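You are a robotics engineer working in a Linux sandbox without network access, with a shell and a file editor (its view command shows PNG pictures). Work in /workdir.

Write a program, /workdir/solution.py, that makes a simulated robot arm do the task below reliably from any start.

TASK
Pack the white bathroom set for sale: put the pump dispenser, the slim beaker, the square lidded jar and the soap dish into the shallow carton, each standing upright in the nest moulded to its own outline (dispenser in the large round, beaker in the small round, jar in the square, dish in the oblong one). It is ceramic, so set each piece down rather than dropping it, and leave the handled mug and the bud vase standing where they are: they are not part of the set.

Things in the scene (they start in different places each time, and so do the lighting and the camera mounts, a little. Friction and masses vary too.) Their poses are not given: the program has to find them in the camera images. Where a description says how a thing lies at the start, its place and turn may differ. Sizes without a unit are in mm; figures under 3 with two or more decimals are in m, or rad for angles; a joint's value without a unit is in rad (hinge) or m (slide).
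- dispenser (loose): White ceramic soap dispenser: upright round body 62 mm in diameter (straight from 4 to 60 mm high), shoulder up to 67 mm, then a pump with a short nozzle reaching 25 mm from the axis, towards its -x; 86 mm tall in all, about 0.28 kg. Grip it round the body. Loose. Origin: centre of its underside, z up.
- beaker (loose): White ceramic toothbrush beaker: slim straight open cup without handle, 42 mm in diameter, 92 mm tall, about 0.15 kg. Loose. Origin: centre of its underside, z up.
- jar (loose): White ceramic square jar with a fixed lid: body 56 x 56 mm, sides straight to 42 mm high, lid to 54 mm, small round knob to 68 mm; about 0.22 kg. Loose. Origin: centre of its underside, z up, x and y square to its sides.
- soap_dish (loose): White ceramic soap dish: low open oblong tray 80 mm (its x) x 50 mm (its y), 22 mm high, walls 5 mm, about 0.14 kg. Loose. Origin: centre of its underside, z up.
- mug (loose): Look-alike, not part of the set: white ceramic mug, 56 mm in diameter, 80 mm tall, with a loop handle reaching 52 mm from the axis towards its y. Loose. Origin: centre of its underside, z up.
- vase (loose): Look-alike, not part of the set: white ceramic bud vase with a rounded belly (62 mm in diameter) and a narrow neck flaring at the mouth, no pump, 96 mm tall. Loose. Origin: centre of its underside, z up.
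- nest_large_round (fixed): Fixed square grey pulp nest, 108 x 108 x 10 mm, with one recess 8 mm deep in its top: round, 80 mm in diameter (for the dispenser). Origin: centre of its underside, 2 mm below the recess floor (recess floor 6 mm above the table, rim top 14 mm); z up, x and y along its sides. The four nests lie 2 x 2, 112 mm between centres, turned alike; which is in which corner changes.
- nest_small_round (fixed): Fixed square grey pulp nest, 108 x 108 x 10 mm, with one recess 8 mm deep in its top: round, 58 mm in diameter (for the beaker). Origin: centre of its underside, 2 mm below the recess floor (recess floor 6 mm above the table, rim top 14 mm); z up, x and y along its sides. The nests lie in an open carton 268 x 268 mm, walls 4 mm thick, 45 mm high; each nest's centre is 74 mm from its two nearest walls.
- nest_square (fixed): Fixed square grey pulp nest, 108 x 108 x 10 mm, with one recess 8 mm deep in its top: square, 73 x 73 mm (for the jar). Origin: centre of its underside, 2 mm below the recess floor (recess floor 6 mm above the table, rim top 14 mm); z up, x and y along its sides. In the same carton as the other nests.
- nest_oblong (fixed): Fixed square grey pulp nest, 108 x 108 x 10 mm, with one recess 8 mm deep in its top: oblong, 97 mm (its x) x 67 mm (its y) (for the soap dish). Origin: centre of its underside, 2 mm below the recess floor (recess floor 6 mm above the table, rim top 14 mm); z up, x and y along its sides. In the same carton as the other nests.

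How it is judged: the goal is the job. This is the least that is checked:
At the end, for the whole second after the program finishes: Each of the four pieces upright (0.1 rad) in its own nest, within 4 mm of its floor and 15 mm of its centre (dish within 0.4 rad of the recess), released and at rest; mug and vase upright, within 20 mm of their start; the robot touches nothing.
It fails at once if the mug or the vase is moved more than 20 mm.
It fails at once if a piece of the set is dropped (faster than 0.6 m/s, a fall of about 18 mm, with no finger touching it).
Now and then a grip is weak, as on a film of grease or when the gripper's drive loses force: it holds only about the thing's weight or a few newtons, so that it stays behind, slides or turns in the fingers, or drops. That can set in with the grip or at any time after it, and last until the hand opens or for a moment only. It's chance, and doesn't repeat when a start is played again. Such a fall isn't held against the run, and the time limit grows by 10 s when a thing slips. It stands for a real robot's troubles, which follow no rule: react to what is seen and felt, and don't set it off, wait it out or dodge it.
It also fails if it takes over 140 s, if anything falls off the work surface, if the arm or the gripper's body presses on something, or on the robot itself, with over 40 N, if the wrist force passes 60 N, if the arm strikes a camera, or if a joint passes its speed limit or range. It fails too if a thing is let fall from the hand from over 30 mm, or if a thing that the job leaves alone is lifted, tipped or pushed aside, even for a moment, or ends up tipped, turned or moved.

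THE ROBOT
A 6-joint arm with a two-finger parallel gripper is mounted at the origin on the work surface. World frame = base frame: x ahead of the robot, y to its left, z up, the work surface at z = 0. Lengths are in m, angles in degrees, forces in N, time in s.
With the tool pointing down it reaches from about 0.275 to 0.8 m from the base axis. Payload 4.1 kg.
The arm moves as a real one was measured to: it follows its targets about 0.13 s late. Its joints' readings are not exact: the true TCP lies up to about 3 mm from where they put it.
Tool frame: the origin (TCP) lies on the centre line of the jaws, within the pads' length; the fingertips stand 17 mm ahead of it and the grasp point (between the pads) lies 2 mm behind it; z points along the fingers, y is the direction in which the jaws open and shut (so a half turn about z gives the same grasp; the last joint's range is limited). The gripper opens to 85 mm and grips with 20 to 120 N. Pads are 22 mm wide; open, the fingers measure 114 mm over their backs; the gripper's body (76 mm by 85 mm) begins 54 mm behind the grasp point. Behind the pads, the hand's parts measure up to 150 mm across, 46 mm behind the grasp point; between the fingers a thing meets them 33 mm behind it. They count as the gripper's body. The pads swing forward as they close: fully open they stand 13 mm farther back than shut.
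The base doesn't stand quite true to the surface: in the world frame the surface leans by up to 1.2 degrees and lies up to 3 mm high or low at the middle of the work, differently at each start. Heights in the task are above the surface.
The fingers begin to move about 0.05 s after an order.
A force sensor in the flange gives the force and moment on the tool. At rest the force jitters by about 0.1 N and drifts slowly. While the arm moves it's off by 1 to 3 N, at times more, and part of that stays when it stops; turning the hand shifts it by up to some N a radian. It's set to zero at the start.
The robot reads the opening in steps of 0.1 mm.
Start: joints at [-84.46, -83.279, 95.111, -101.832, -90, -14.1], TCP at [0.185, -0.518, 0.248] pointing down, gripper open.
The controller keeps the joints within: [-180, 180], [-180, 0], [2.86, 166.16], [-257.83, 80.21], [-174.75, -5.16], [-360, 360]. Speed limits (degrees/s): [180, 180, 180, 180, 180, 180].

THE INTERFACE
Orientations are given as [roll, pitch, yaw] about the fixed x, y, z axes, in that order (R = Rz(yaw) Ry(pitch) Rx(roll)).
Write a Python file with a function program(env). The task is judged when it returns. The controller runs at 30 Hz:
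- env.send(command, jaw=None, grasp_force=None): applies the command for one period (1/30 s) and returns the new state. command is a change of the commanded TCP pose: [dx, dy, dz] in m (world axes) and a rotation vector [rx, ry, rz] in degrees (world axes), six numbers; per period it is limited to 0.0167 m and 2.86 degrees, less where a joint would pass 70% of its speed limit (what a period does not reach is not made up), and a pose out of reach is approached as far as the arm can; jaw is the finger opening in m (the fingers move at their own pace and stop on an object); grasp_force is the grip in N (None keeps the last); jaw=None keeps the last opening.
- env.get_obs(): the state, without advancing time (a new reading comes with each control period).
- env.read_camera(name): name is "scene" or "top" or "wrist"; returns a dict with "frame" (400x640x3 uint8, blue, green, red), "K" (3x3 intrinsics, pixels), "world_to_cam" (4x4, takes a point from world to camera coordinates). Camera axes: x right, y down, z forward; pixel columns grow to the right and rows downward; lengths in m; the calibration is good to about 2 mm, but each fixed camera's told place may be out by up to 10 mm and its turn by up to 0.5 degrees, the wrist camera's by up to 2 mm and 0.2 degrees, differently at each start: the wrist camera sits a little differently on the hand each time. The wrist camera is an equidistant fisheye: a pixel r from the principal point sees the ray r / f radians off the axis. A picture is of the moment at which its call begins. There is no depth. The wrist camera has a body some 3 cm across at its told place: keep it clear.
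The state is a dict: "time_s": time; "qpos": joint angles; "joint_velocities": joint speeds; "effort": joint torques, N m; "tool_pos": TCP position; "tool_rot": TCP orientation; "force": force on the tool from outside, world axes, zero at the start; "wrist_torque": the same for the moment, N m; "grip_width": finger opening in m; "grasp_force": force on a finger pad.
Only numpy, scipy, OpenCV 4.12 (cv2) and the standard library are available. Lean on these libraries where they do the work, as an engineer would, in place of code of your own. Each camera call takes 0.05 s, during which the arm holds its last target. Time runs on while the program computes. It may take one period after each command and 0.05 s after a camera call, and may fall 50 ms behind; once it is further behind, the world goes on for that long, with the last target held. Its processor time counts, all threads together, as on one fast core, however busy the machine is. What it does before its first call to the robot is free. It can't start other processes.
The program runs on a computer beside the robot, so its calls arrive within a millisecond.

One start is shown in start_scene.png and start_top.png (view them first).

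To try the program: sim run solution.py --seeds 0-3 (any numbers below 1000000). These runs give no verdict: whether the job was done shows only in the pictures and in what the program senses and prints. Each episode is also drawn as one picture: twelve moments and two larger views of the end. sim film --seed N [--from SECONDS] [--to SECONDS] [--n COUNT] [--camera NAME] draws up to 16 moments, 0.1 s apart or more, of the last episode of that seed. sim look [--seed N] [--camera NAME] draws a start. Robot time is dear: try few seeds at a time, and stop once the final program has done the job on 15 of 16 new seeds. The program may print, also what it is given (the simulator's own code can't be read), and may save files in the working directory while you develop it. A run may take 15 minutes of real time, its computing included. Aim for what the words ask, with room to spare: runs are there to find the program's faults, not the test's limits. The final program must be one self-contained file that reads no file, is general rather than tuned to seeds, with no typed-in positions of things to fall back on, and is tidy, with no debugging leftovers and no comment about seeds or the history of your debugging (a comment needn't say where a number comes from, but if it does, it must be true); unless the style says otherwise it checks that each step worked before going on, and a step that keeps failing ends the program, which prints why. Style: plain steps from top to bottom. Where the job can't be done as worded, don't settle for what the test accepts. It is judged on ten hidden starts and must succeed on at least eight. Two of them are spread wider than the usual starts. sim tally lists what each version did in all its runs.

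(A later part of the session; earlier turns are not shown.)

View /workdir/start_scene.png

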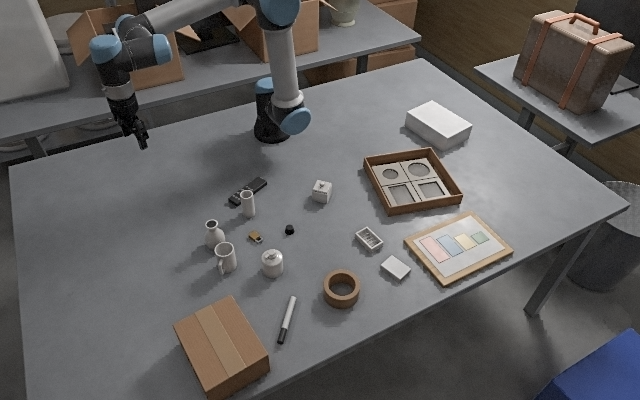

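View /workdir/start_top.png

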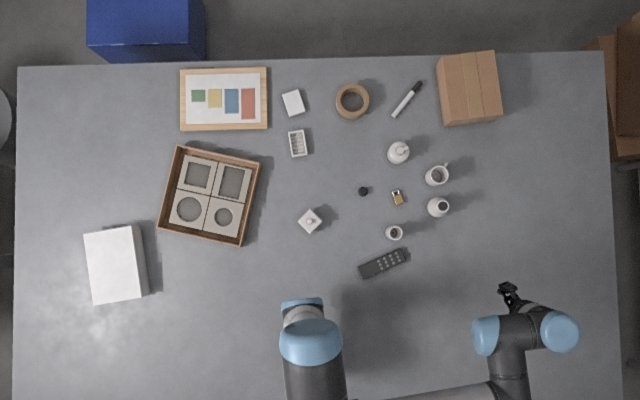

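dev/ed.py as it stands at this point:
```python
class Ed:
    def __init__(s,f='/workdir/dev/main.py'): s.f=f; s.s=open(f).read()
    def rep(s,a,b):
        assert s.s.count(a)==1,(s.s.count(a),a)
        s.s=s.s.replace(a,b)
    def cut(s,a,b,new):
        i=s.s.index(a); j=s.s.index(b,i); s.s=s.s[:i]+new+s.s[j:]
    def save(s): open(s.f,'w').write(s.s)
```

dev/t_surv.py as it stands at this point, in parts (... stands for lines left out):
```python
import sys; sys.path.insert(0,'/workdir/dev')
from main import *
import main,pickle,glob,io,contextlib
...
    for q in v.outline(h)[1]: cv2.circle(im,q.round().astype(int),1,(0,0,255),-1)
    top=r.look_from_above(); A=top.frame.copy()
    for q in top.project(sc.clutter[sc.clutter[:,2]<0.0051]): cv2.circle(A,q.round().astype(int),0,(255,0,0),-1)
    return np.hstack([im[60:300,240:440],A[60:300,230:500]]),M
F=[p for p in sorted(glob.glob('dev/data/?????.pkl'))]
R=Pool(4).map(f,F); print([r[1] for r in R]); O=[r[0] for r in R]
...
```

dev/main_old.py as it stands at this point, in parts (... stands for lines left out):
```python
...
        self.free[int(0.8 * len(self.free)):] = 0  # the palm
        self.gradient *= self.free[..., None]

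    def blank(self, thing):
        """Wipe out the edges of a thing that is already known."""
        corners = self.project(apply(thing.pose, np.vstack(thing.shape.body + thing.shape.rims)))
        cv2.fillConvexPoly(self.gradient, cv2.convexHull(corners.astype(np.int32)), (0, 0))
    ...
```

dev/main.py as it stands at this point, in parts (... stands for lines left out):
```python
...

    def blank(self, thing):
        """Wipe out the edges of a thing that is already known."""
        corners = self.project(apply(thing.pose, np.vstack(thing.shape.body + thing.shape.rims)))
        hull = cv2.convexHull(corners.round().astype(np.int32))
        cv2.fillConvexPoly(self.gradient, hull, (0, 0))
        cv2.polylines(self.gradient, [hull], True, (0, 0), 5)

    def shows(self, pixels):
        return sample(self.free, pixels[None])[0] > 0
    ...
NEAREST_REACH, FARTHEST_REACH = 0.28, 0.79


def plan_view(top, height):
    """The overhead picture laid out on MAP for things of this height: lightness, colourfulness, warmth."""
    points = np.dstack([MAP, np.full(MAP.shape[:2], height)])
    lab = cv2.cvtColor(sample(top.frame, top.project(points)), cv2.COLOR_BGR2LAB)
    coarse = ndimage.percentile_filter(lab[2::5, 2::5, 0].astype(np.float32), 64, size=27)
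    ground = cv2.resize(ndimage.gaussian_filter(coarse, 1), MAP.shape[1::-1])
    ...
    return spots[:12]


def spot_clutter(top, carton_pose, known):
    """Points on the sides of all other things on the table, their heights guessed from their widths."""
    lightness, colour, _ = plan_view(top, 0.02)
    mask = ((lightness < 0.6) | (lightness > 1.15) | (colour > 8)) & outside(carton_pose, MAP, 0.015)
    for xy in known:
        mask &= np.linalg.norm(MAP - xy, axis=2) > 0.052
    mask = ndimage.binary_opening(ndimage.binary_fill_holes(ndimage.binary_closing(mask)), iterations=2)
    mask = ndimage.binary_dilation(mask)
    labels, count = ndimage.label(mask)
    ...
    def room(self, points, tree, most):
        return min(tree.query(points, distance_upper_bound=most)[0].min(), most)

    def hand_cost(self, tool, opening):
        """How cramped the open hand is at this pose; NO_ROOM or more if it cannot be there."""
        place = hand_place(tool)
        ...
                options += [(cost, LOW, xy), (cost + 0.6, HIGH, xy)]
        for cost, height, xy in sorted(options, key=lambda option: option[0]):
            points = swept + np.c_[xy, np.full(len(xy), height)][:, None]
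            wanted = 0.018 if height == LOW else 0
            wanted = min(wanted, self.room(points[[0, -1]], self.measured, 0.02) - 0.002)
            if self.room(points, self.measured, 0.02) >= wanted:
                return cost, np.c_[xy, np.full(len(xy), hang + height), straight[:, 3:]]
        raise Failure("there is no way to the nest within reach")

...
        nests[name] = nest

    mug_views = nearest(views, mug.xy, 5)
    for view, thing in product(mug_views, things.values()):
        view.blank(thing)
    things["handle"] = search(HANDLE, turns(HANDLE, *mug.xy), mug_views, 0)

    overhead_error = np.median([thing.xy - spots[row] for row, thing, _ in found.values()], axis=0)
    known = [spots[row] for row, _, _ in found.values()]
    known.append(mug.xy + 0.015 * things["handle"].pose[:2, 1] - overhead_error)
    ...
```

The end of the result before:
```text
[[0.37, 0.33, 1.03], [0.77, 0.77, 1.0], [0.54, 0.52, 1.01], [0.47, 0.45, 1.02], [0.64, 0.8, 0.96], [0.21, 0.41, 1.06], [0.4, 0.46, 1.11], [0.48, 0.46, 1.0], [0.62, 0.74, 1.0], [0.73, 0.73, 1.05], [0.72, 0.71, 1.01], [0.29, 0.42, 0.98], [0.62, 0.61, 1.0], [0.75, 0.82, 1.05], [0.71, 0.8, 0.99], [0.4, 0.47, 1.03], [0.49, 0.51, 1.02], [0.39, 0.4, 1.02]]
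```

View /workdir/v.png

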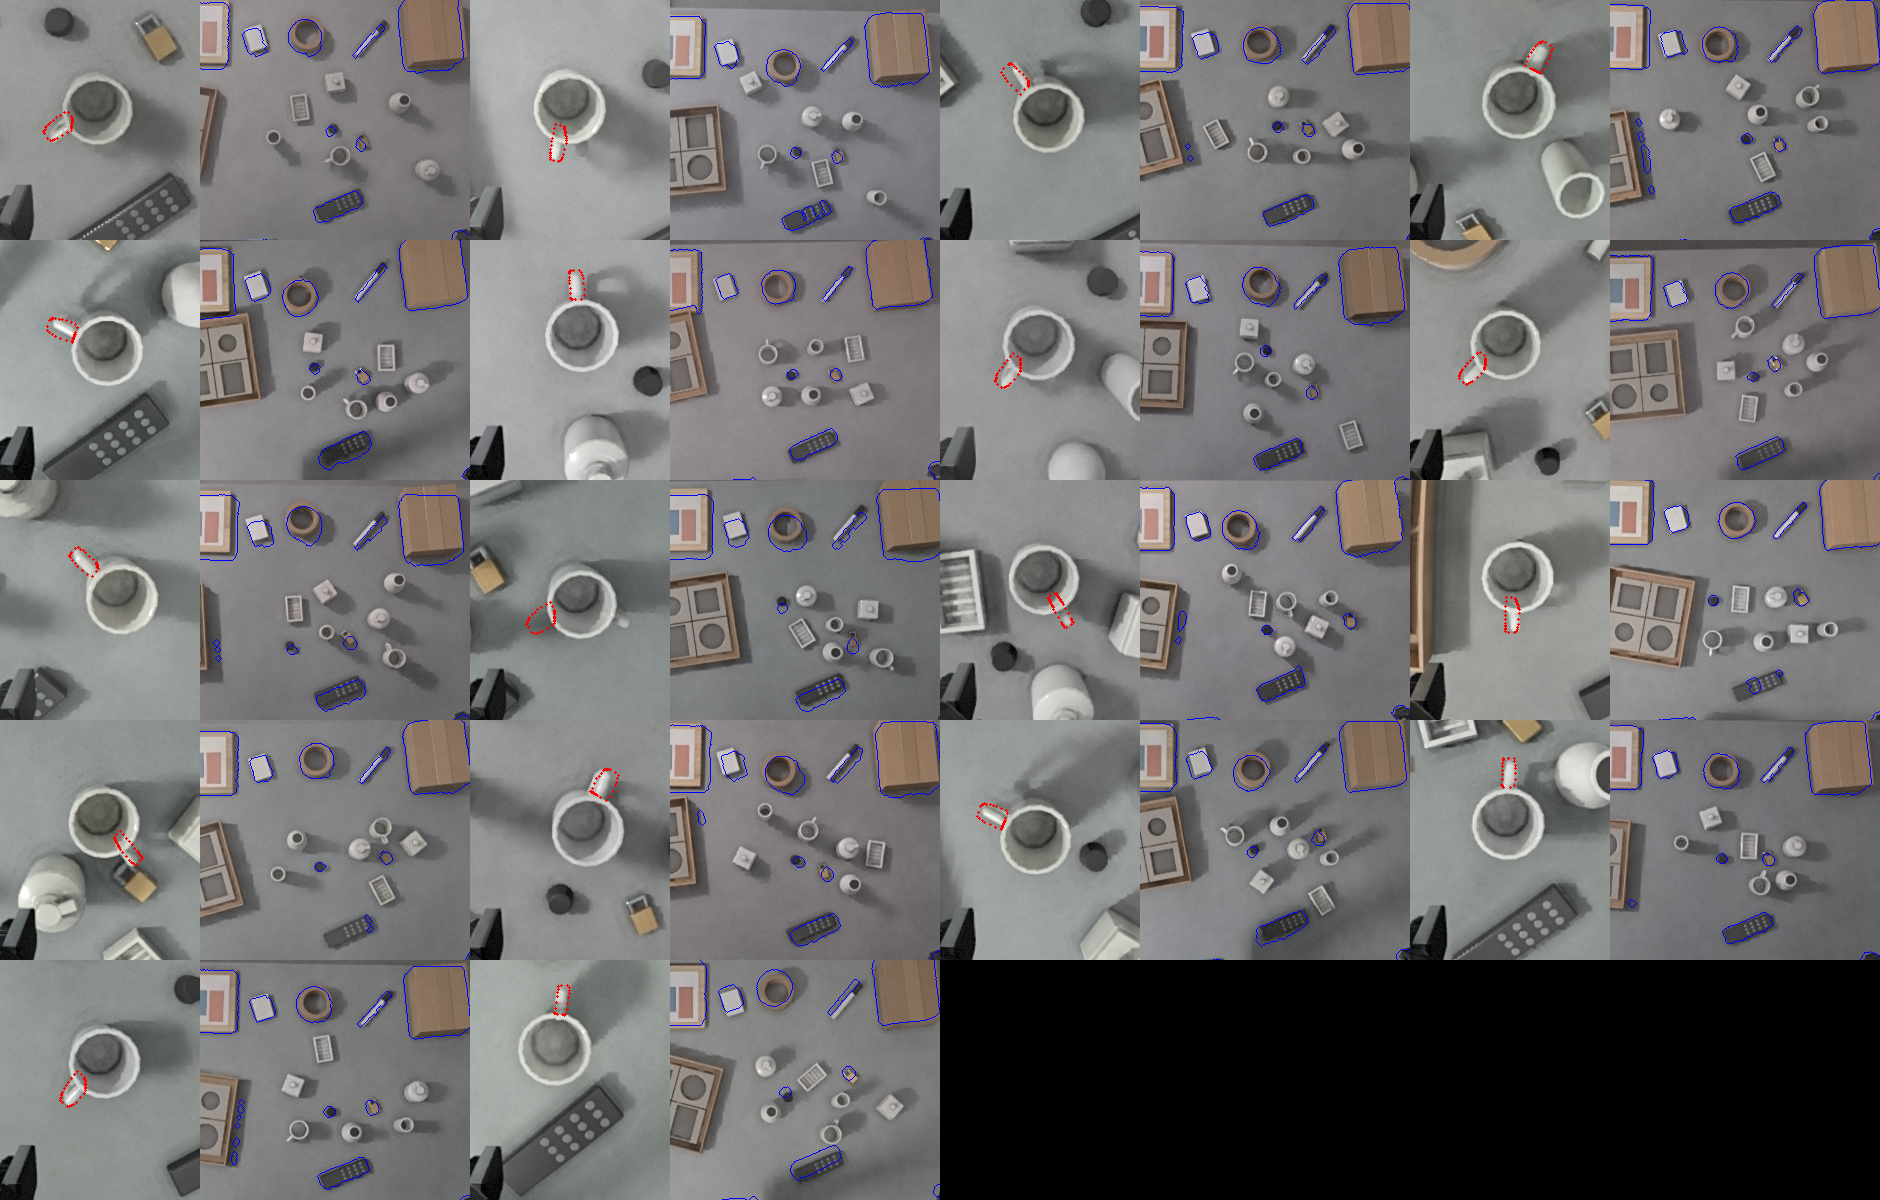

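```bash
cd /workdir; python3 - <<'E'
import sys; sys.path.insert(0,'/workdir/dev')
from ed import Ed
e=Ed()
e.rep('''    def blank(self, thing):
        """Wipe out the edges of a thing that is already known."""''','''    def blank(self, thing):
        """Wipe out the edges of a thing that is already known. Returns where the picture is left whole."""''')
e.rep('''        cv2.fillConvexPoly(self.gradient, hull, (0, 0))
        cv2.polylines(self.gradient, [hull], True, (0, 0), 5)
''','''        whole = cv2.polylines(cv2.fillConvexPoly(np.ones_like(self.free), hull, 0), [hull], True, 0, 5)
        self.gradient *= whole[..., None]
        return whole
''')
e.rep('''things.values()):
        view.blank(thing)''','''things.values()):
        view.free &= view.blank(thing)''')
e.save()
E
sed -i 's/    return np.hstack(\[im\[60/    M=[round(float(agreement(h,nearest(r.V,h.xy,5))[0]),2)]\n&/' dev/t_surv.py; OMP_NUM_THREADS=1 python3 dev/t_surv.py
```

View /workdir/v.png

```text
[[0.44], [0.53], [0.38], [0.39], [0.4], [0.45], [0.27], [0.32], [0.48], [0.16], [0.42], [0.45], [0.41], [0.35], [0.42], [0.38], [0.5], [0.41]]
```

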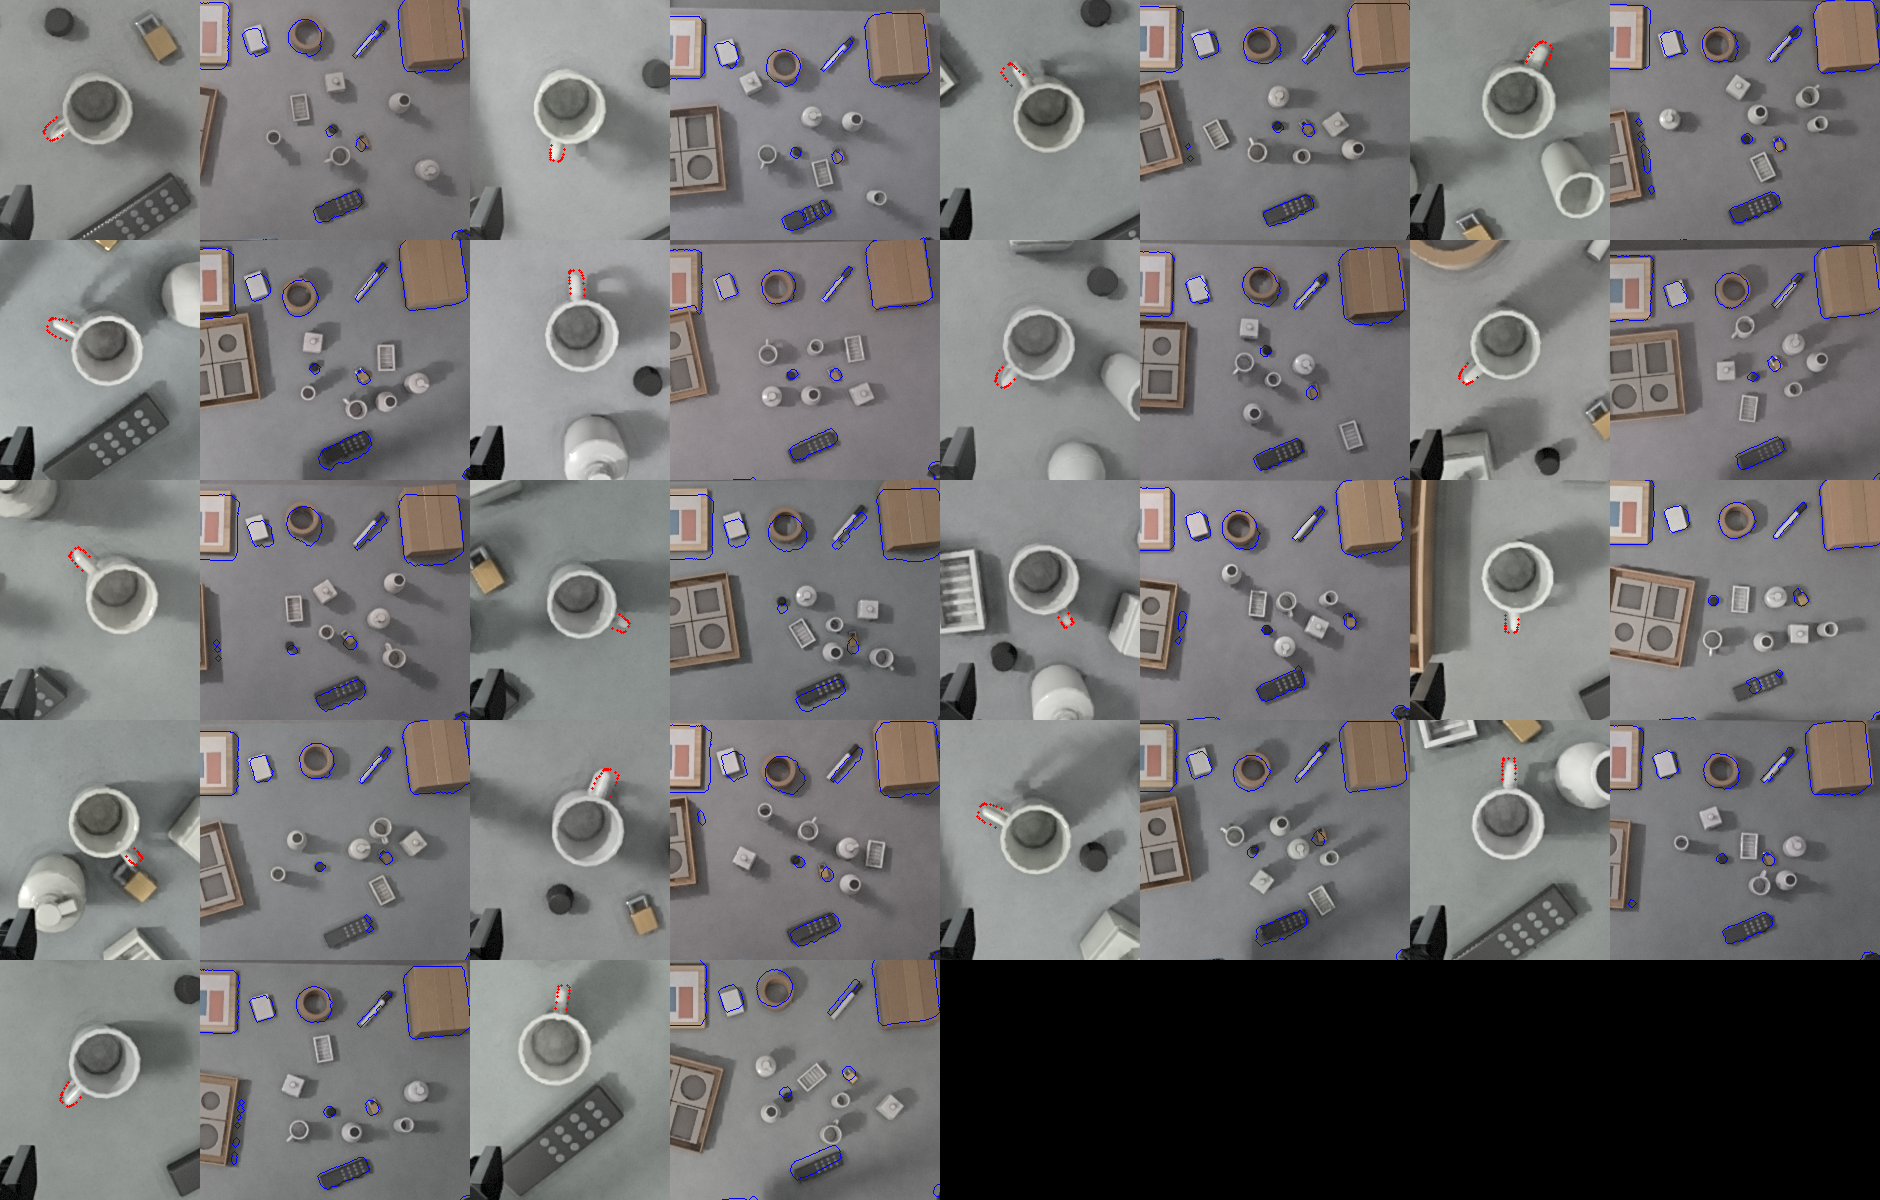

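```bash
cd /workdir; python3 - <<'E'
import sys; sys.path.insert(0,'/workdir/dev')
from ed import Ed
e=Ed()
e.rep('def spot_clutter(top, carton_pose, known):','def spot_clutter(top, known):')
e.rep('''((lightness < 0.6) | (lightness > 1.15) | (colour > 8)) & outside(carton_pose, MAP, 0.015)
    for xy in known:
        mask &= np.linalg.norm(MAP - xy, axis=2) > 0.052
''','''(lightness < 0.6) | (lightness > 1.15) | (colour > 8)
    unknown = np.min([top.blank(thing) for thing in known], axis=0)
    mask &= sample(unknown, map_pixels(top, 0.02)) > 0
''')
e.rep('''def plan_view(top, height):''','''def map_pixels(top, height):
    return top.project(np.dstack([MAP, np.full(MAP.shape[:2], height)]))


def plan_view(top, height):''')
e.rep('''    points = np.dstack([MAP, np.full(MAP.shape[:2], height)])
    lab = cv2.cvtColor(sample(top.frame, top.project(points)), cv2.COLOR_BGR2LAB)''','''    lab = cv2.cvtColor(sample(top.frame, map_pixels(top, height)), cv2.COLOR_BGR2LAB)''')
e.cut('    overhead_error =','    print({k:','''    # The measured things also show how far out the overhead camera's told place is.
    overhead_error = np.median([thing.xy - spots[row] for row, thing, _ in found.values()], axis=0)
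    top.to_camera = top.to_camera @ pose(*-overhead_error)
    clutter = spot_clutter(top, [*things.values(), carton])
''')
e.rep('np.vstack(thing.shape.body + thing.shape.rims)))','np.vstack(thing.shape.body + thing.shape.extras)))')
e.rep('''            wanted = 0.018 if height == LOW else 0
            wanted = min(wanted, self.room(points[[0, -1]], self.measured, 0.02) - 0.002)
            if self.room(points, self.measured, 0.02) >= wanted:
''','''            if height == HIGH or (self.passes(points, self.measured, 0.018) and self.passes(points, self.clutter, 0.005)):
''')
e.rep('''    def hand_cost(''','''    def passes(self, sweep, tree, margin):
        """Whether a sweep keeps this margin, or at least as much as it has at its ends."""
        return self.room(sweep, tree, margin) >= self.room(sweep[[0, -1]], tree, margin) - 0.002

    def hand_cost(''')
e.save()
E
OMP_NUM_THREADS=1 python3 dev/t_surv.py; grep -v '#DEV' dev/main.py | sed -n '330,1000p'
```

View /workdir/v.png

```text
[[0.44], [0.53], [0.38], [0.39], [0.4], [0.45], [0.27], [0.32], [0.48], [0.16], [0.42], [0.45], [0.41], [0.35], [0.42], [0.38], [0.5], [0.41]]
        for thing, start, (x, y, yaw) in zip(things, starts, values[8:].reshape(-1, 3)):
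            thing.pose = nudged(start, [x, y, 0, 0, 0, yaw])
        for view, to_camera in zip(views, told):
            view.to_camera = seat @ to_camera @ table
        return seat, table

    def errors(values, sightings):
        adopt(values)
        return np.concatenate([edge_errors(view, view.to_camera @ thing.pose, edges)
                               for thing, view, edges in sightings] + [3 * values / spread])

    values = np.zeros(len(spread))
    for reach in (4, 3, 2):
        sightings = [(thing, view, find_edges(thing, view, reach))
                     for thing in things for view in nearest(views, thing.xy, 4)]
        values = least_squares(errors, values, args=(sightings,), loss="soft_l1", f_scale=0.7, max_nfev=6).x
        corrections = adopt(values)
    return corrections


# ---------------------------------------------------------------- the overhead picture

CELL = 0.003
MAP = np.stack(np.meshgrid(np.arange(0.05, 0.95, CELL), np.arange(-0.85, 0.85, CELL), indexing="ij"), axis=-1)
NEAREST_REACH, FARTHEST_REACH = 0.28, 0.79


def map_pixels(top, height):
    return top.project(np.dstack([MAP, np.full(MAP.shape[:2], height)]))


def plan_view(top, height):
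    """The overhead picture laid out on MAP for things of this height: lightness, colourfulness, warmth."""
    lab = cv2.cvtColor(sample(top.frame, map_pixels(top, height)), cv2.COLOR_BGR2LAB)
    coarse = ndimage.percentile_filter(lab[2::5, 2::5, 0].astype(np.float32), 64, size=27)
    ground = cv2.resize(ndimage.gaussian_filter(coarse, 1), MAP.shape[1::-1])
    tint = lab[..., 1:] - np.median(lab[..., 1:].reshape(-1, 2), axis=0).astype(np.float32)
    return lab[..., 0] / (ground + 1), np.linalg.norm(tint, axis=2), tint @ np.float32([0.5, 0.87])


def spot_carton(top):
    """Rough pose of the carton: a square band of brown round a grey middle."""
    brown = np.clip((plan_view(top, 0.025)[2] - 4) / 4, 0, 1).astype(np.float32)
    grid = np.stack(np.meshgrid(*[np.arange(-66, 67) * CELL] * 2, indexing="ij"), axis=-1)
    best = (0.0, None)
    for yaw in range(-45, 45, 3):
        size = np.abs(grid @ pose(yaw=yaw)[:2, :2]).max(axis=2)
        band, middle = (size > 0.115) & (size < 0.134), size < 0.105
        score = cv2.filter2D(brown, -1, (band / band.sum() - middle / middle.sum()).astype(np.float32))
        if score.max() > best[0]:
            best = (score.max(), pose(*MAP.reshape(-1, 2)[score.argmax()], 0, yaw))
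    if best[0] < 0.3:
        raise Failure("the overhead camera does not show the carton")
    return best[1]


def outside(carton_pose, xy, margin):
    """Whether points lie more than margin outside the carton's walls."""
    return np.abs((xy - carton_pose[:2, 3]) @ carton_pose[:2, :2]).max(axis=-1) > 0.134 + margin


def spot_white_things(top, carton_pose):
    """Places within reach of white, sharp-edged things of about a piece's size, the clearest first."""
    lightness, colour, _ = plan_view(top, 0.055)
    sharpness = ndimage.gaussian_gradient_magnitude(lightness, 0.8)
    possible = (colour < 11) & outside(carton_pose, MAP, 0.005) & (ndimage.maximum_filter(sharpness, 7) > 0.05)
    white = ndimage.binary_propagation(possible & (lightness > 1.1), np.ones((3, 3)), possible & (lightness > 1.05))
    white = ndimage.binary_closing(white, iterations=2).astype(np.uint8)
    solid = np.zeros_like(white)
    for contour in cv2.findContours(white, cv2.RETR_EXTERNAL, cv2.CHAIN_APPROX_SIMPLE)[0]:
        single = cv2.minEnclosingCircle(contour)[1] * CELL < 0.055
        if cv2.contourArea(contour) * CELL ** 2 < 0.02:
            cv2.fillPoly(solid, [cv2.convexHull(contour) if single else contour], 1)
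    depth = ndimage.gaussian_filter(ndimage.distance_transform_edt(solid) * CELL, 2)
    distance = np.linalg.norm(MAP, axis=2)
    ahead = MAP[..., 0] > 0.2  # the arm itself fills the picture behind this line
    peaks = ((depth == ndimage.maximum_filter(depth, 21)) & (depth > 0.01)
             & (distance > NEAREST_REACH) & (distance < FARTHEST_REACH) & ahead)
    clearness = ndimage.gaussian_filter(np.maximum(lightness - 1, 0) * sharpness, 6)
    spots = []
    for xy in MAP[peaks][np.argsort(-clearness[peaks])]:
        if all(np.linalg.norm(xy - other) > 0.04 for other in spots):
            spots.append(xy)
    return spots[:12]


def spot_clutter(top, known):
    """Points on the sides of all other things on the table, their heights guessed from their widths."""
    lightness, colour, _ = plan_view(top, 0.02)
    mask = (lightness < 0.6) | (lightness > 1.15) | (colour > 8)
    unknown = np.min([top.blank(thing) for thing in known], axis=0)
    mask &= sample(unknown, map_pixels(top, 0.02)) > 0
    mask = ndimage.binary_opening(ndimage.binary_fill_holes(ndimage.binary_closing(mask)), iterations=2)
    mask = ndimage.binary_dilation(mask)
    labels, count = ndimage.label(mask)
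    widths = 2 * CELL * ndimage.maximum(ndimage.distance_transform_edt(mask), labels, np.arange(count + 1))
    border = mask & ~ndimage.binary_erosion(mask)
    return columns(np.c_[MAP[border], np.minimum(0.01 + 0.5 * widths[labels[border]], 0.09)])


# ---------------------------------------------------------------- planning

TRAVEL_HEIGHT = 0.14          # of the TCP: the empty hand passes over everything
LOW, HIGH = 0.065, 0.12       # of a carried piece's underside: over the carton's wall, over everything
OPEN = 0.085
LEAST_ROOM, AMPLE_ROOM = 0.002, 0.014
NO_ROOM = 20                  # cost of what cannot be done
HAND_BODY = np.vstack([along(rectangle(62, 71, z), 0.01)[0] for z in (-63, -80, -110, -150)]
                      + [circle(14, -118)[::4] + [0.068, -0.019, 0]])  # the last is the wrist camera


def columns(tops):
    """Points that fill the space below the given ones."""
    points = (tops[:, None] - np.arange(0, 0.12, 0.005)[:, None] * [0, 0, 1]).reshape(-1, 3)
    return points[points[:, 2] > 0]


def skin(shape, spacing):
    return np.vstack([along(section, spacing)[0] for section in shape.body + shape.extras])


@dataclass
class Grip:
    tool: np.ndarray  # the tool's pose in the piece's frame
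    width: float
    gap: float        # between each pad and the piece, on the way in and out
    cost: float       # 0 for the best kind of grip

    @property
    def opening(self):
        return min(self.width + 2 * self.gap, OPEN)


@cache
def grips(name, fallen):
    """The ways to hold a piece. A fallen one is taken slantwise, so that the hand can stand it up."""
    # Each way: width, height of the TCP and its offsets along and across the pads (mm), turns, lean, cost.
    if name == "dish":
        ways = [(50, 26, x, 0, (0, 180), 0, abs(x) / 50) for x in (0, -12, 12)]
        ways += [(5, 29, 0, y, (0, 180), 0, 0.5) for y in (-22.5, 22.5)]   # by a side wall
        ways += [(5, 29, 0, y, (90, 270), 0, 0.7) for y in (-37.5, 37.5)]  # by an end wall
        if fallen:
            ways += [(width, z, 0, 0, yaws, lean, 0.3) for lean in (-45, -35, 35, 45)
                     for width, z, yaws in ((50, 27, (0, 180)), (80, 21, (90, 270)))]
    else:
        width, heights, step = {"jar": (56, (33, 44), 90), "dispenser": (62, (54, 44, 35), 10),
                                "beaker": (42, (61, 50, 40), 10)}[name]
        yaws = range(0, 360, step)
        if fallen:
            ways = [(width, z, 0, 0, yaws, lean, 0.3 * rank) for rank, z in enumerate(heights)
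                    for lean in (-55, -45, -35, -20, 20, 35, 45, 55) if rank == 0 or abs(lean) >= 45]
            ways += [(width, heights[0], 0, 0, yaws, 0, 0)]
        elif name == "jar":
            ways = [(width, z, x, 0, yaws, 0, 0.3 * rank + abs(x) / 40)
                    for rank, z in enumerate(heights) for x in (0, -12, 12)]
        else:
            ways = [(width, heights[0], 0, 0, yaws, 0, 0)]
    return [Grip(pose(yaw=yaw) @ hand_pose([x * MM, y * MM, z * MM, 0, lean, 0]), width * MM, gap, cost + tightness)
            for width, z, x, y, yaws, lean, cost in ways for yaw in yaws
            for gap, tightness in ((0.006, 0), (0.0035, 0.8))]


class Surroundings:
    """What the hand must keep clear of while it deals with one piece."""

    def __init__(self, scene, name):
        self.carton = scene.carton
        others = [thing for other, thing in scene.things.items() if other != name] + [scene.carton]
        self.measured = cKDTree(columns(np.vstack([apply(one.pose, skin(one.shape, 0.005)) for one in others])))
        self.clutter = cKDTree(scene.clutter)
        self.bystanders = np.array([scene.things["mug"].xy, scene.things["vase"].xy])

    def room(self, points, tree, most):
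        return min(tree.query(points, distance_upper_bound=most)[0].min(), most)

    def passes(self, sweep, tree, margin):
        """Whether a sweep keeps this margin, or at least as much as it has at its ends."""
        return self.room(sweep, tree, margin) >= self.room(sweep[[0, -1]], tree, margin) - 0.002

    def hand_cost(self, tool, opening):
        """How cramped the open hand is at this pose; NO_ROOM or more if it cannot be there."""
        place = hand_place(tool)
        wrist = np.linalg.norm(apply(tool, np.array([0, 0, -0.26]))[:2])
        if abs(place[4]) > 60 or abs(place[5]) > 20 or not NEAREST_REACH < wrist < FARTHEST_REACH:
            return 3 * NO_ROOM
        points = apply(tool, np.vstack([finger_points(opening), HAND_BODY]))
        floor = np.where(outside(self.carton.pose, points[:, :2], 0), 0, NEST_TOP)
        room, clutter_room = (self.room(points, tree, AMPLE_ROOM + HAND_SKIN) - HAND_SKIN
                              for tree in (self.measured, self.clutter))
        blocked = room < LEAST_ROOM or (points[:, 2] - floor).min() < HAND_SKIN
        cramped = 3 * (1 - room / AMPLE_ROOM) ** 2 + 0.7 * (1 - clutter_room / AMPLE_ROOM) ** 2
        return NO_ROOM * blocked + cramped + (place[4] / 50) ** 2 + (place[5] / 10) ** 2

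    def can_stand(self, piece, grip):
        """Whether the held piece can be put down on the table at this pose."""
        points = apply(piece.pose, skin(piece.shape, 0.01))
        return (tilt_of(piece.pose) < 10 and outside(self.carton.pose, piece.xy, 0)
                and min(self.room(points, tree, 0.01) for tree in (self.measured, self.clutter)) > 0.008
                and self.hand_cost(piece.pose @ grip.tool, grip.opening) < 3)

    def best_drop(self, nest, grip, yaw):
        """Cost and place of the hand with the piece standing in its nest, coming from this yaw."""
        options = []
        for turn in range(0, 360, nest.shape.symmetry or 15):
            tool = nest.pose @ pose(z=NEST_FLOOR, yaw=turn) @ grip.tool
            place = hand_place(tool)
            place[3] = yaw + wrap(place[3] - yaw)
            if abs(place[3]) < 240:
                options.append((self.hand_cost(tool, grip.opening) + abs(place[3] - yaw) / 400, place))
        return min(options, key=lambda option: option[0])

    def best_route(self, shape, grip, start, drop):
        """Cost and places of a level way to above the drop: low and round the tall things if it can be."""
        body = np.vstack([apply(np.linalg.inv(grip.tool), skin(shape, 0.01)), finger_points(grip.width)])
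        t = np.linspace(0, 1, 25)[:, None]
        straight = np.r_[start[:4], drop[4:]] * (1 - t) + drop * t
        hang = drop[2] - NEST_FLOOR
        swept = np.array([apply(hand_pose(np.r_[0, 0, hang, place[3:]]), body) for place in straight])
        options = []
        for bend in np.mgrid[-4:5, -4:5].reshape(2, -1).T * 0.08:
            xy = straight[:, :2] + 2 * t * (1 - t) * bend
            distance = np.linalg.norm(xy[1:-1], axis=1)
            if NEAREST_REACH < distance.min() and distance.max() < FARTHEST_REACH:
                gaps = np.linalg.norm(xy[:, None] - self.bystanders, axis=2).min(axis=1)
                clutter_gaps = self.clutter.query(np.c_[xy, np.full(len(xy), 0.01)])[0]
                risk = 4 * np.maximum(1 - gaps / 0.13, 0).mean() + np.maximum(1 - clutter_gaps / 0.05, 0).mean()
                cost = np.linalg.norm(np.diff(xy, axis=0), axis=1).sum() + risk
                options += [(cost, LOW, xy), (cost + 0.6, HIGH, xy)]
        for cost, height, xy in sorted(options, key=lambda option: option[0]):
            points = swept + np.c_[xy, np.full(len(xy), height)][:, None]
            if height == HIGH or (self.passes(points, self.measured, 0.018) and self.passes(points, self.clutter, 0.005)):
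                return cost, np.c_[xy, np.full(len(xy), hang + height), straight[:, 3:]]
        raise Failure("there is no way to the nest within reach")


def plan_piece(scene, name):
    """Cost and grip of the best way to pack this piece now."""
    piece, around = scene.things[name], Surroundings(scene, name)
    picks = []
    for grip in grips(name, fallen=tilt_of(piece.pose) > 20):
        place = hand_place(piece.pose @ grip.tool)
        if abs(place[3]) < 135:
            cost = grip.cost + around.hand_cost(piece.pose @ grip.tool, grip.opening) + abs(place[3]) / 600
            picks.append((cost, grip, place))
    best = (NO_ROOM, None, None, None)
    for rank, (cost, grip, place) in enumerate(sorted(picks, key=lambda pick: pick[0])):
        if cost >= best[0] or (rank >= 6 and best[1] is not None):
            break
        drop_cost, drop = around.best_drop(scene.nests[name], grip, place[3])
        if cost + drop_cost < best[0]:
            best = (cost + drop_cost, grip, place, drop)
    cost, grip, place, drop = best
    if grip is not None:
        cost += around.best_route(piece.shape, grip, place, drop)[0] / 2
    return cost, grip


# ---------------------------------------------------------------- the robot

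RATE = 30
GRIP_FORCE = 30
WIDTH_SLACK = 0.003  # a grip's width is right within this


class Robot:
    """Moves the hand between places given in the table's frame."""

    def __init__(self, env):
        self.env, self.state = env, env.get_obs()
        self.table, self.camera_seat = np.eye(4), np.eye(4)
        self.target = self.tool  # the commanded pose, in the world's frame
        self.place = hand_place(self.target)
        self.home = self.place.copy()
        self.jaw = OPEN

    @property
    def tool(self):
        roll, pitch, yaw = self.state["tool_rot"]
        return np.linalg.inv(self.table) @ pose(*self.state["tool_pos"], yaw, pitch, roll)

    @property
    def width(self):
        return self.state["grip_width"]

    @property
    def empty(self):
        return self.width < 0.002

    @property
    def weak(self):
        return self.state["grasp_force"] < 0.8 * GRIP_FORCE

    @property
    def force(self):
        return np.array(self.state["force"])

    def step(self, place):
        wanted = self.table @ hand_pose(place)
        shift = wanted[:3, 3] - self.target[:3, 3]
< truncated lines 301-355 >
...  break

    def look(self):
        self.wait(0.27)
        shot = self.env.read_camera("wrist")
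        view = View(shot, self.camera_seat @ shot["world_to_cam"] @ self.table, fisheye=True)
        view.mask_hand(self.tool, self.width)
        return view

    def look_at(self, xy, height=0.19, yaw=None):
        """A wrist picture with this point of the table near its middle."""
        yaw = np.degrees(np.arctan2(xy[1], xy[0])) / 2 if yaw is None else yaw
        at = xy - 0.03 * pose(yaw=yaw)[:2, 0]
        at *= np.clip(np.linalg.norm(at), NEAREST_REACH + 0.03, FARTHEST_REACH - 0.05) / np.linalg.norm(at)
        self.move([*at, height, yaw, 0, 0])
        return self.look()

    def look_from_above(self):
        shot = self.env.read_camera("top")
        return View(shot, shot["world_to_cam"] @ self.table, fisheye=False)


# ---------------------------------------------------------------- the steps of the job

GOOD_MATCH, SURE_MATCH = 0.55, 0.75  # shares of an outline that lie on edges
SWING_DOUBT = 0.004                  # a degree: a hanging piece is likelier to slide than to swing
MOST_TRIES = 5


@dataclass
class Scene:
    things: dict
    carton: Thing
    nests: dict
    clutter: np.ndarray


def best_assignment(candidates, views_of):
    """From a table of fitted things (a row for each place, a column for each kind), one of each kind."""
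    scores = np.array([[agreement(thing, views_of(thing))[0] for thing in row] for row in candidates])
    kinds, rows = linear_sum_assignment(scores.T, maximize=True)
    return [(row, candidates[row][kind], scores[row, kind]) for kind, row in zip(kinds, rows)]


def survey(robot):
    """Find and name the six white things, the carton and its nests."""
    top = robot.look_from_above()
    rough_carton = spot_carton(top)
    spots = spot_white_things(top, rough_carton)
    if len(spots) < len(SHAPES):
        raise Failure(f"the overhead camera shows only {len(spots)} white things")

    views, unseen = [], list(spots)
    while unseen:
        unseen.sort(key=lambda xy: np.linalg.norm(xy - robot.place[:2]) + xy[1])
        views.append(robot.look_at(unseen.pop(0)))
    centre = rough_carton[:2, 3]
    carton_views = [robot.look_at(centre - [0.03, 0.05], 0.24, 0), robot.look_at(centre + [0, 0.03], 0.24, -80)]
    views += carton_views

    def close_views(thing):
        return nearest(views, thing.xy + [0.03, 0], 2)

    carton = search(CARTON, [rough_carton @ pose(yaw=yaw) for yaw in range(-6, 7, 2)], carton_views, 0.03, 0.003)
    carton = refine(carton, carton_views, UPRIGHT)
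    candidates = []
    for xy in spots:
        close = nearest(views, xy + [0.03, 0], 2)
        candidates.append([refine(search(shape, turns(shape, *xy), close, 0.033, 0.003), close, UPRIGHT, (5, 3))
                           for shape in SHAPES.values()])

    # Heights are free until the table has been measured; then every guess is weighed again standing on it.
    things = [thing for _, thing, _ in best_assignment(candidates, close_views)]
    robot.camera_seat, robot.table = calibrate(things + [carton], views)
    robot.place[:3] = robot.tool[:3, 3]
    candidates = [[refine(on_table(thing), close_views(thing)) for thing in row] for row in candidates]
    found = dict(zip(SHAPES, best_assignment(candidates, close_views)))
    things = {name: thing for name, (_, thing, _) in found.items()}
    for name, (_, _, score) in found.items():
        if score < GOOD_MATCH:
            raise Failure(f"nothing on the table looks like the {name} (best match {score:.2f})")
    mug = things["mug"]
    recesses = [[search(RECESSES[name], [carton.pose @ pose(*at, yaw) for yaw in (0, 90)], carton_views, 0)
                 for name in SET] for at in NEST_CENTRES]
    nests = {}
    for name, (_, nest, score) in zip(SET, best_assignment(recesses, lambda _: carton_views)):
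        if score < GOOD_MATCH:
            raise Failure(f"no nest in the carton looks like the {name}'s (best match {score:.2f})")
        nests[name] = nest

    mug_views = nearest(views, mug.xy, 5)
    for view, thing in product(mug_views, things.values()):
        view.free &= view.blank(thing)
    things["handle"] = search(HANDLE, turns(HANDLE, *mug.xy), mug_views, 0)

    # The measured things also show how far out the overhead camera's told place is.
    overhead_error = np.median([thing.xy - spots[row] for row, thing, _ in found.values()], axis=0)
    top.to_camera = top.to_camera @ pose(*-overhead_error)
    clutter = spot_clutter(top, [*things.values(), carton])
    return Scene(things, carton, nests, clutter)


def resting_poses(shape, tilts, xy, floor):
    """Poses in which a piece, tilted by each of these angles, rests on the floor about this spot."""
    corners, poses = np.vstack(shape.body), []
    for tilt in tilts:
        way_step, spin_step = {0: (360, 9), 12: (90, 15), 90: (12, 90)}.get(tilt, (30, 30))
        for way in range(0, 360, way_step):
            for spin in range(0, max(shape.symmetry, 1), spin_step):
                turned = pose(yaw=way, pitch=tilt) @ pose(yaw=spin)
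                points = apply(turned, corners)
                poses.append(pose(*(xy - points[:, :2].mean(axis=0)), floor - points[:, 2].min()) @ turned)
    return poses


def search_about(robot, scene, name, xy):
    """Look for a piece about this spot from three sides. Returns it, or None."""
    views = [robot.look_at(xy + offset, 0.2, 0) for offset in ([0.02, -0.06], [0.02, 0.06], [-0.05, 0])]
    for view in views:
        for other, thing in scene.things.items():
            if other != name:
                view.blank(thing)
    tiles = xy + np.mgrid[-1:2, -1:2].reshape(2, -1).T * 0.056
    floors = np.where(outside(scene.carton.pose, tiles, 0), 0, (NEST_TOP + NEST_FLOOR) / 2)
    shape, best, best_score = SHAPES[name], None, GOOD_MATCH
    for tilts in ([0], [90], [12], [33, 60]):
        for tile, floor in zip(tiles, floors):
            thing = search(shape, resting_poses(shape, tilts, tile, floor), views[:2], 0.028, 0.004)
            thing = refine(thing, views, FREE, (7, 5, 3, 2))
            score = agreement(thing, views)[0]
            if score > best_score:
                best, best_score = thing, score
        if best_score > SURE_MATCH and tilts != [0]:  # the jar looks much the same standing and lying
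            break
    return best


def find_again(robot, scene, name, view):
    """Measure where a piece is now: where it should be in this view, else near there, else anywhere."""
    expected = scene.things[name]
    found = refine(expected, [view])
    if agreement(found, [view])[0] < SURE_MATCH:
        found = search_about(robot, scene, name, expected.xy)
    if found is None:
        robot.move(robot.home)
        robot.wait(0.3)
        others = np.array([thing.xy for other, thing in scene.things.items() if other != name])
        spots = [xy for xy in spot_white_things(robot.look_from_above(), scene.carton.pose)
                 if np.linalg.norm(others - xy, axis=1).min() > 0.04]
        spots += [nest.xy for nest in scene.nests.values()]
        for xy in sorted(spots, key=lambda xy: np.linalg.norm(xy - expected.xy))[:4]:
            found = found or search_about(robot, scene, name, xy)
    if found is None:
        raise Failure(f"the {name} is nowhere to be seen")
    scene.things[name] = found


def is_seated(scene, name):
    """Whether the piece stands upright with all of its body inside its recess."""
    piece, nest = scene.things[name], scene.nests[name]
    recess = (apply(nest.pose, nest.shape.rims[0])[:, :2] / MM).astype(np.float32)
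    foot = apply(piece.pose, piece.shape.body[0])
    inside = min(cv2.pointPolygonTest(recess, (x, y), True) for x, y in foot[:, :2] / MM) > 1
    return inside and tilt_of(piece.pose) < 5


class Hold:
    """A piece in the hand. Its edges are noted in the wrist picture, so that any later shift shows."""

    def __init__(self, robot, shape, grip):
        self.robot, self.shape = robot, shape
        self.first = self.grip = replace(grip, width=robot.width)
        self.note_edges(robot.look())

    @property
    def piece(self):
        return Thing(self.shape, self.robot.tool @ np.linalg.inv(self.grip.tool))

    @property
    def slide(self):
        """How far the piece seems to have slid out of the fingers since they closed."""
        return max(0, self.grip.tool[2, 3] - self.first.tool[2, 3])

    @property
    def width_changed(self):
        return abs(self.robot.width - self.grip.width) > WIDTH_SLACK

    def note_edges(self, view):
        _, pixels, self.normals, self.polar = view.outline(self.piece)
        self.points, found, weighted_normals = find_edges(self.piece, view, 7)
        self.offsets, self.weights = found - pixels, np.linalg.norm(weighted_normals, axis=1)

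    def swung(self, swing, lean=0):
        return self.robot.tool @ pose(pitch=swing, roll=lean) @ np.linalg.inv(self.grip.tool)

    def possible_swings(self):
        """A loosely held piece swings about the pads until its middle hangs below them."""
        tool = self.robot.tool
        middle = apply(self.piece.pose, np.vstack(self.shape.body).mean(axis=0) * 0.85)
        x, _, z = apply(np.linalg.inv(tool), middle) - [0, 0, finger_lead(self.robot.width) - 0.008]
        plumb = np.clip(np.degrees(np.arctan2(-tool[2, 0], -tool[2, 2]) - np.arctan2(x, z)), -60, 60)
        return 4 * np.arange(round(min(plumb, 0) / 4) - 2, round(max(plumb, 0) / 4) + 3)

    def longest_slide(self):
        """While the width is right, the body's top cannot have passed the fingertips."""
        if self.width_changed:
            return 0.06
        top = apply(self.piece.pose, np.vstack(self.shape.body))[:, 2].max()
        return max(top - self.robot.tool[2, 3] + finger_lead(self.robot.width), 0.004)

    def edges_moved(self, view):
        """Whether the noted edges have gone, or fit a slid or swung piece better than one that stayed."""
        if self.weights.sum() < 5:
            return False
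        slides, swings, scores = np.arange(0, self.longest_slide(), 0.001), self.possible_swings(), []
        for swing in swings:
            pixels = view.project(apply(self.swung(swing), self.points) - slides[:, None, None] * [0, 0, 1])
            strength = view.edge_strength(pixels + self.offsets, self.normals, self.polar)
            scores.append(np.tanh(strength / 4) @ self.weights / self.weights.sum() - SWING_DOUBT * abs(swing))
        stayed = np.array(scores)[swings == 0, slides < 0.0035].max()
        return stayed < 0.35 or np.max(scores) > stayed + 0.08

    def has_shifted(self):
        """Look at the piece; if it has shifted since the last look, measure the grip afresh."""
        view, tool = self.robot.look(), self.robot.tool
        if self.robot.empty:
            return True
        if not (self.width_changed or self.edges_moved(view)):
            return False
        shifts = np.array([x * tool[:3, 0] - [0, 0, z] for x in np.arange(-5, 6) * 0.002 for z in np.arange(6) * 0.002])
        guesses = []
        for swing, lean, slide in product(self.possible_swings(), (-8, -4, 0, 4, 8),
                                          np.arange(0, self.longest_slide(), 0.012)):
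            start = pose(z=-slide) @ self.swung(swing, lean)
            scores = agreement(Thing(self.shape, start), [view], shifts) - SWING_DOUBT * (abs(swing) + abs(lean))
            guesses.append((scores.max(), pose(*shifts[scores.argmax()]) @ start))
        piece = refine(Thing(self.shape, max(guesses, key=lambda guess: guess[0])[1]), [view], SHIFT, (6, 4))
        self.grip = replace(self.grip, tool=np.linalg.inv(piece.pose) @ tool, width=self.robot.width)
        self.note_edges(view)
        return True


def set_down(hold, highest):
    """Lower the held piece until it is felt to stand, let go and rise.

    The hand should stop at the given height, or lower if the piece has slid less than it seems.
    """
    robot, lowest = hold.robot, highest - hold.slide
    if robot.place[2] > highest + 0.012:
        robot.lower(highest + 0.009, 0.08, 7)
    for _ in range(3):
        width = robot.width
        if robot.empty or not robot.lower(lowest - 0.005, 0.012, 4) or abs(robot.width - width) < WIDTH_SLACK:
            break
    let_go(robot, hold.grip)


def let_go(robot, grip):
    """Open and rise. Fingers that have shut on nothing may be inside a piece, so they rise first."""
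    if not robot.empty:
        robot.set_jaw(min(robot.width + 2 * grip.gap, OPEN))
    robot.move_to_height(max(robot.place[2], TRAVEL_HEIGHT))
    robot.jaw = OPEN


def pick_up(robot, scene, name, grip):
    """Grip the piece and lift it just clear. Returns the hold on it."""
    piece = scene.things[name]
    place = hand_place(piece.pose @ grip.tool)
    robot.move([*place[:2], TRAVEL_HEIGHT, place[3], 0, 0])
    view = robot.look()
    seen = refine(piece, [view])
    if agreement(seen, [view])[0] < GOOD_MATCH - 0.1:
        raise Mishap("it was not where it had been seen")
    scene.things[name] = seen

    place = hand_place(seen.pose @ grip.tool)
    robot.jaw = grip.opening
    robot.move(np.r_[place[:2], TRAVEL_HEIGHT, place[3:]])
    robot.set_jaw(grip.opening)
    if robot.lower(place[2], 0.1, 7):
        robot.move_to_height(TRAVEL_HEIGHT)
        robot.jaw = OPEN
        raise Mishap("the hand met something on the way down")
    robot.set_jaw(0.0)
    if abs(robot.width - grip.width) > WIDTH_SLACK:
        let_go(robot, grip)
        raise Mishap("the fingers did not close on it")

    hold = Hold(robot, seen.shape, grip)
    robot.move_to_height(place[2] + 0.012, 0.05)
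    if hold.has_shifted() or robot.weak:
        set_down(hold, place[2] + hold.slide)
        raise Mishap("the grip was weak as it was lifted")
    return hold


def carry(robot, scene, name, hold):
    """Take the held piece to above its nest. Returns the height at which the hand should set it down.

    If the grip gives way over clear table, the piece is put down there to be gripped afresh;
    elsewhere it goes on, with allowance for its shift in the fingers.
    """
    nest, around = scene.nests[name], Surroundings(scene, name)
    for attempt in range(5):
        _, drop = around.best_drop(nest, hold.grip, robot.place[3])
        _, route = around.best_route(hold.shape, hold.grip, robot.place, drop)
        rest, was_weak = robot.force, robot.weak

        def trouble():
            return hold.width_changed or robot.weak > was_weak or np.linalg.norm(robot.force - rest) > 20

        arrived = True
        if np.abs(route[0, 4:] - robot.place[4:]).max() > 35:  # a fallen piece is turned upright above all else
            arrived = (robot.move_to_height(0.19, 0.12, trouble)
                       and robot.move(np.r_[route[0, :2], 0.19, route[0, 3:]], 0.12, trouble))
        arrived = arrived and robot.move_to_height(route[0, 2], 0.12, trouble) and robot.move(route, 0.2, trouble)
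        if not arrived:
```

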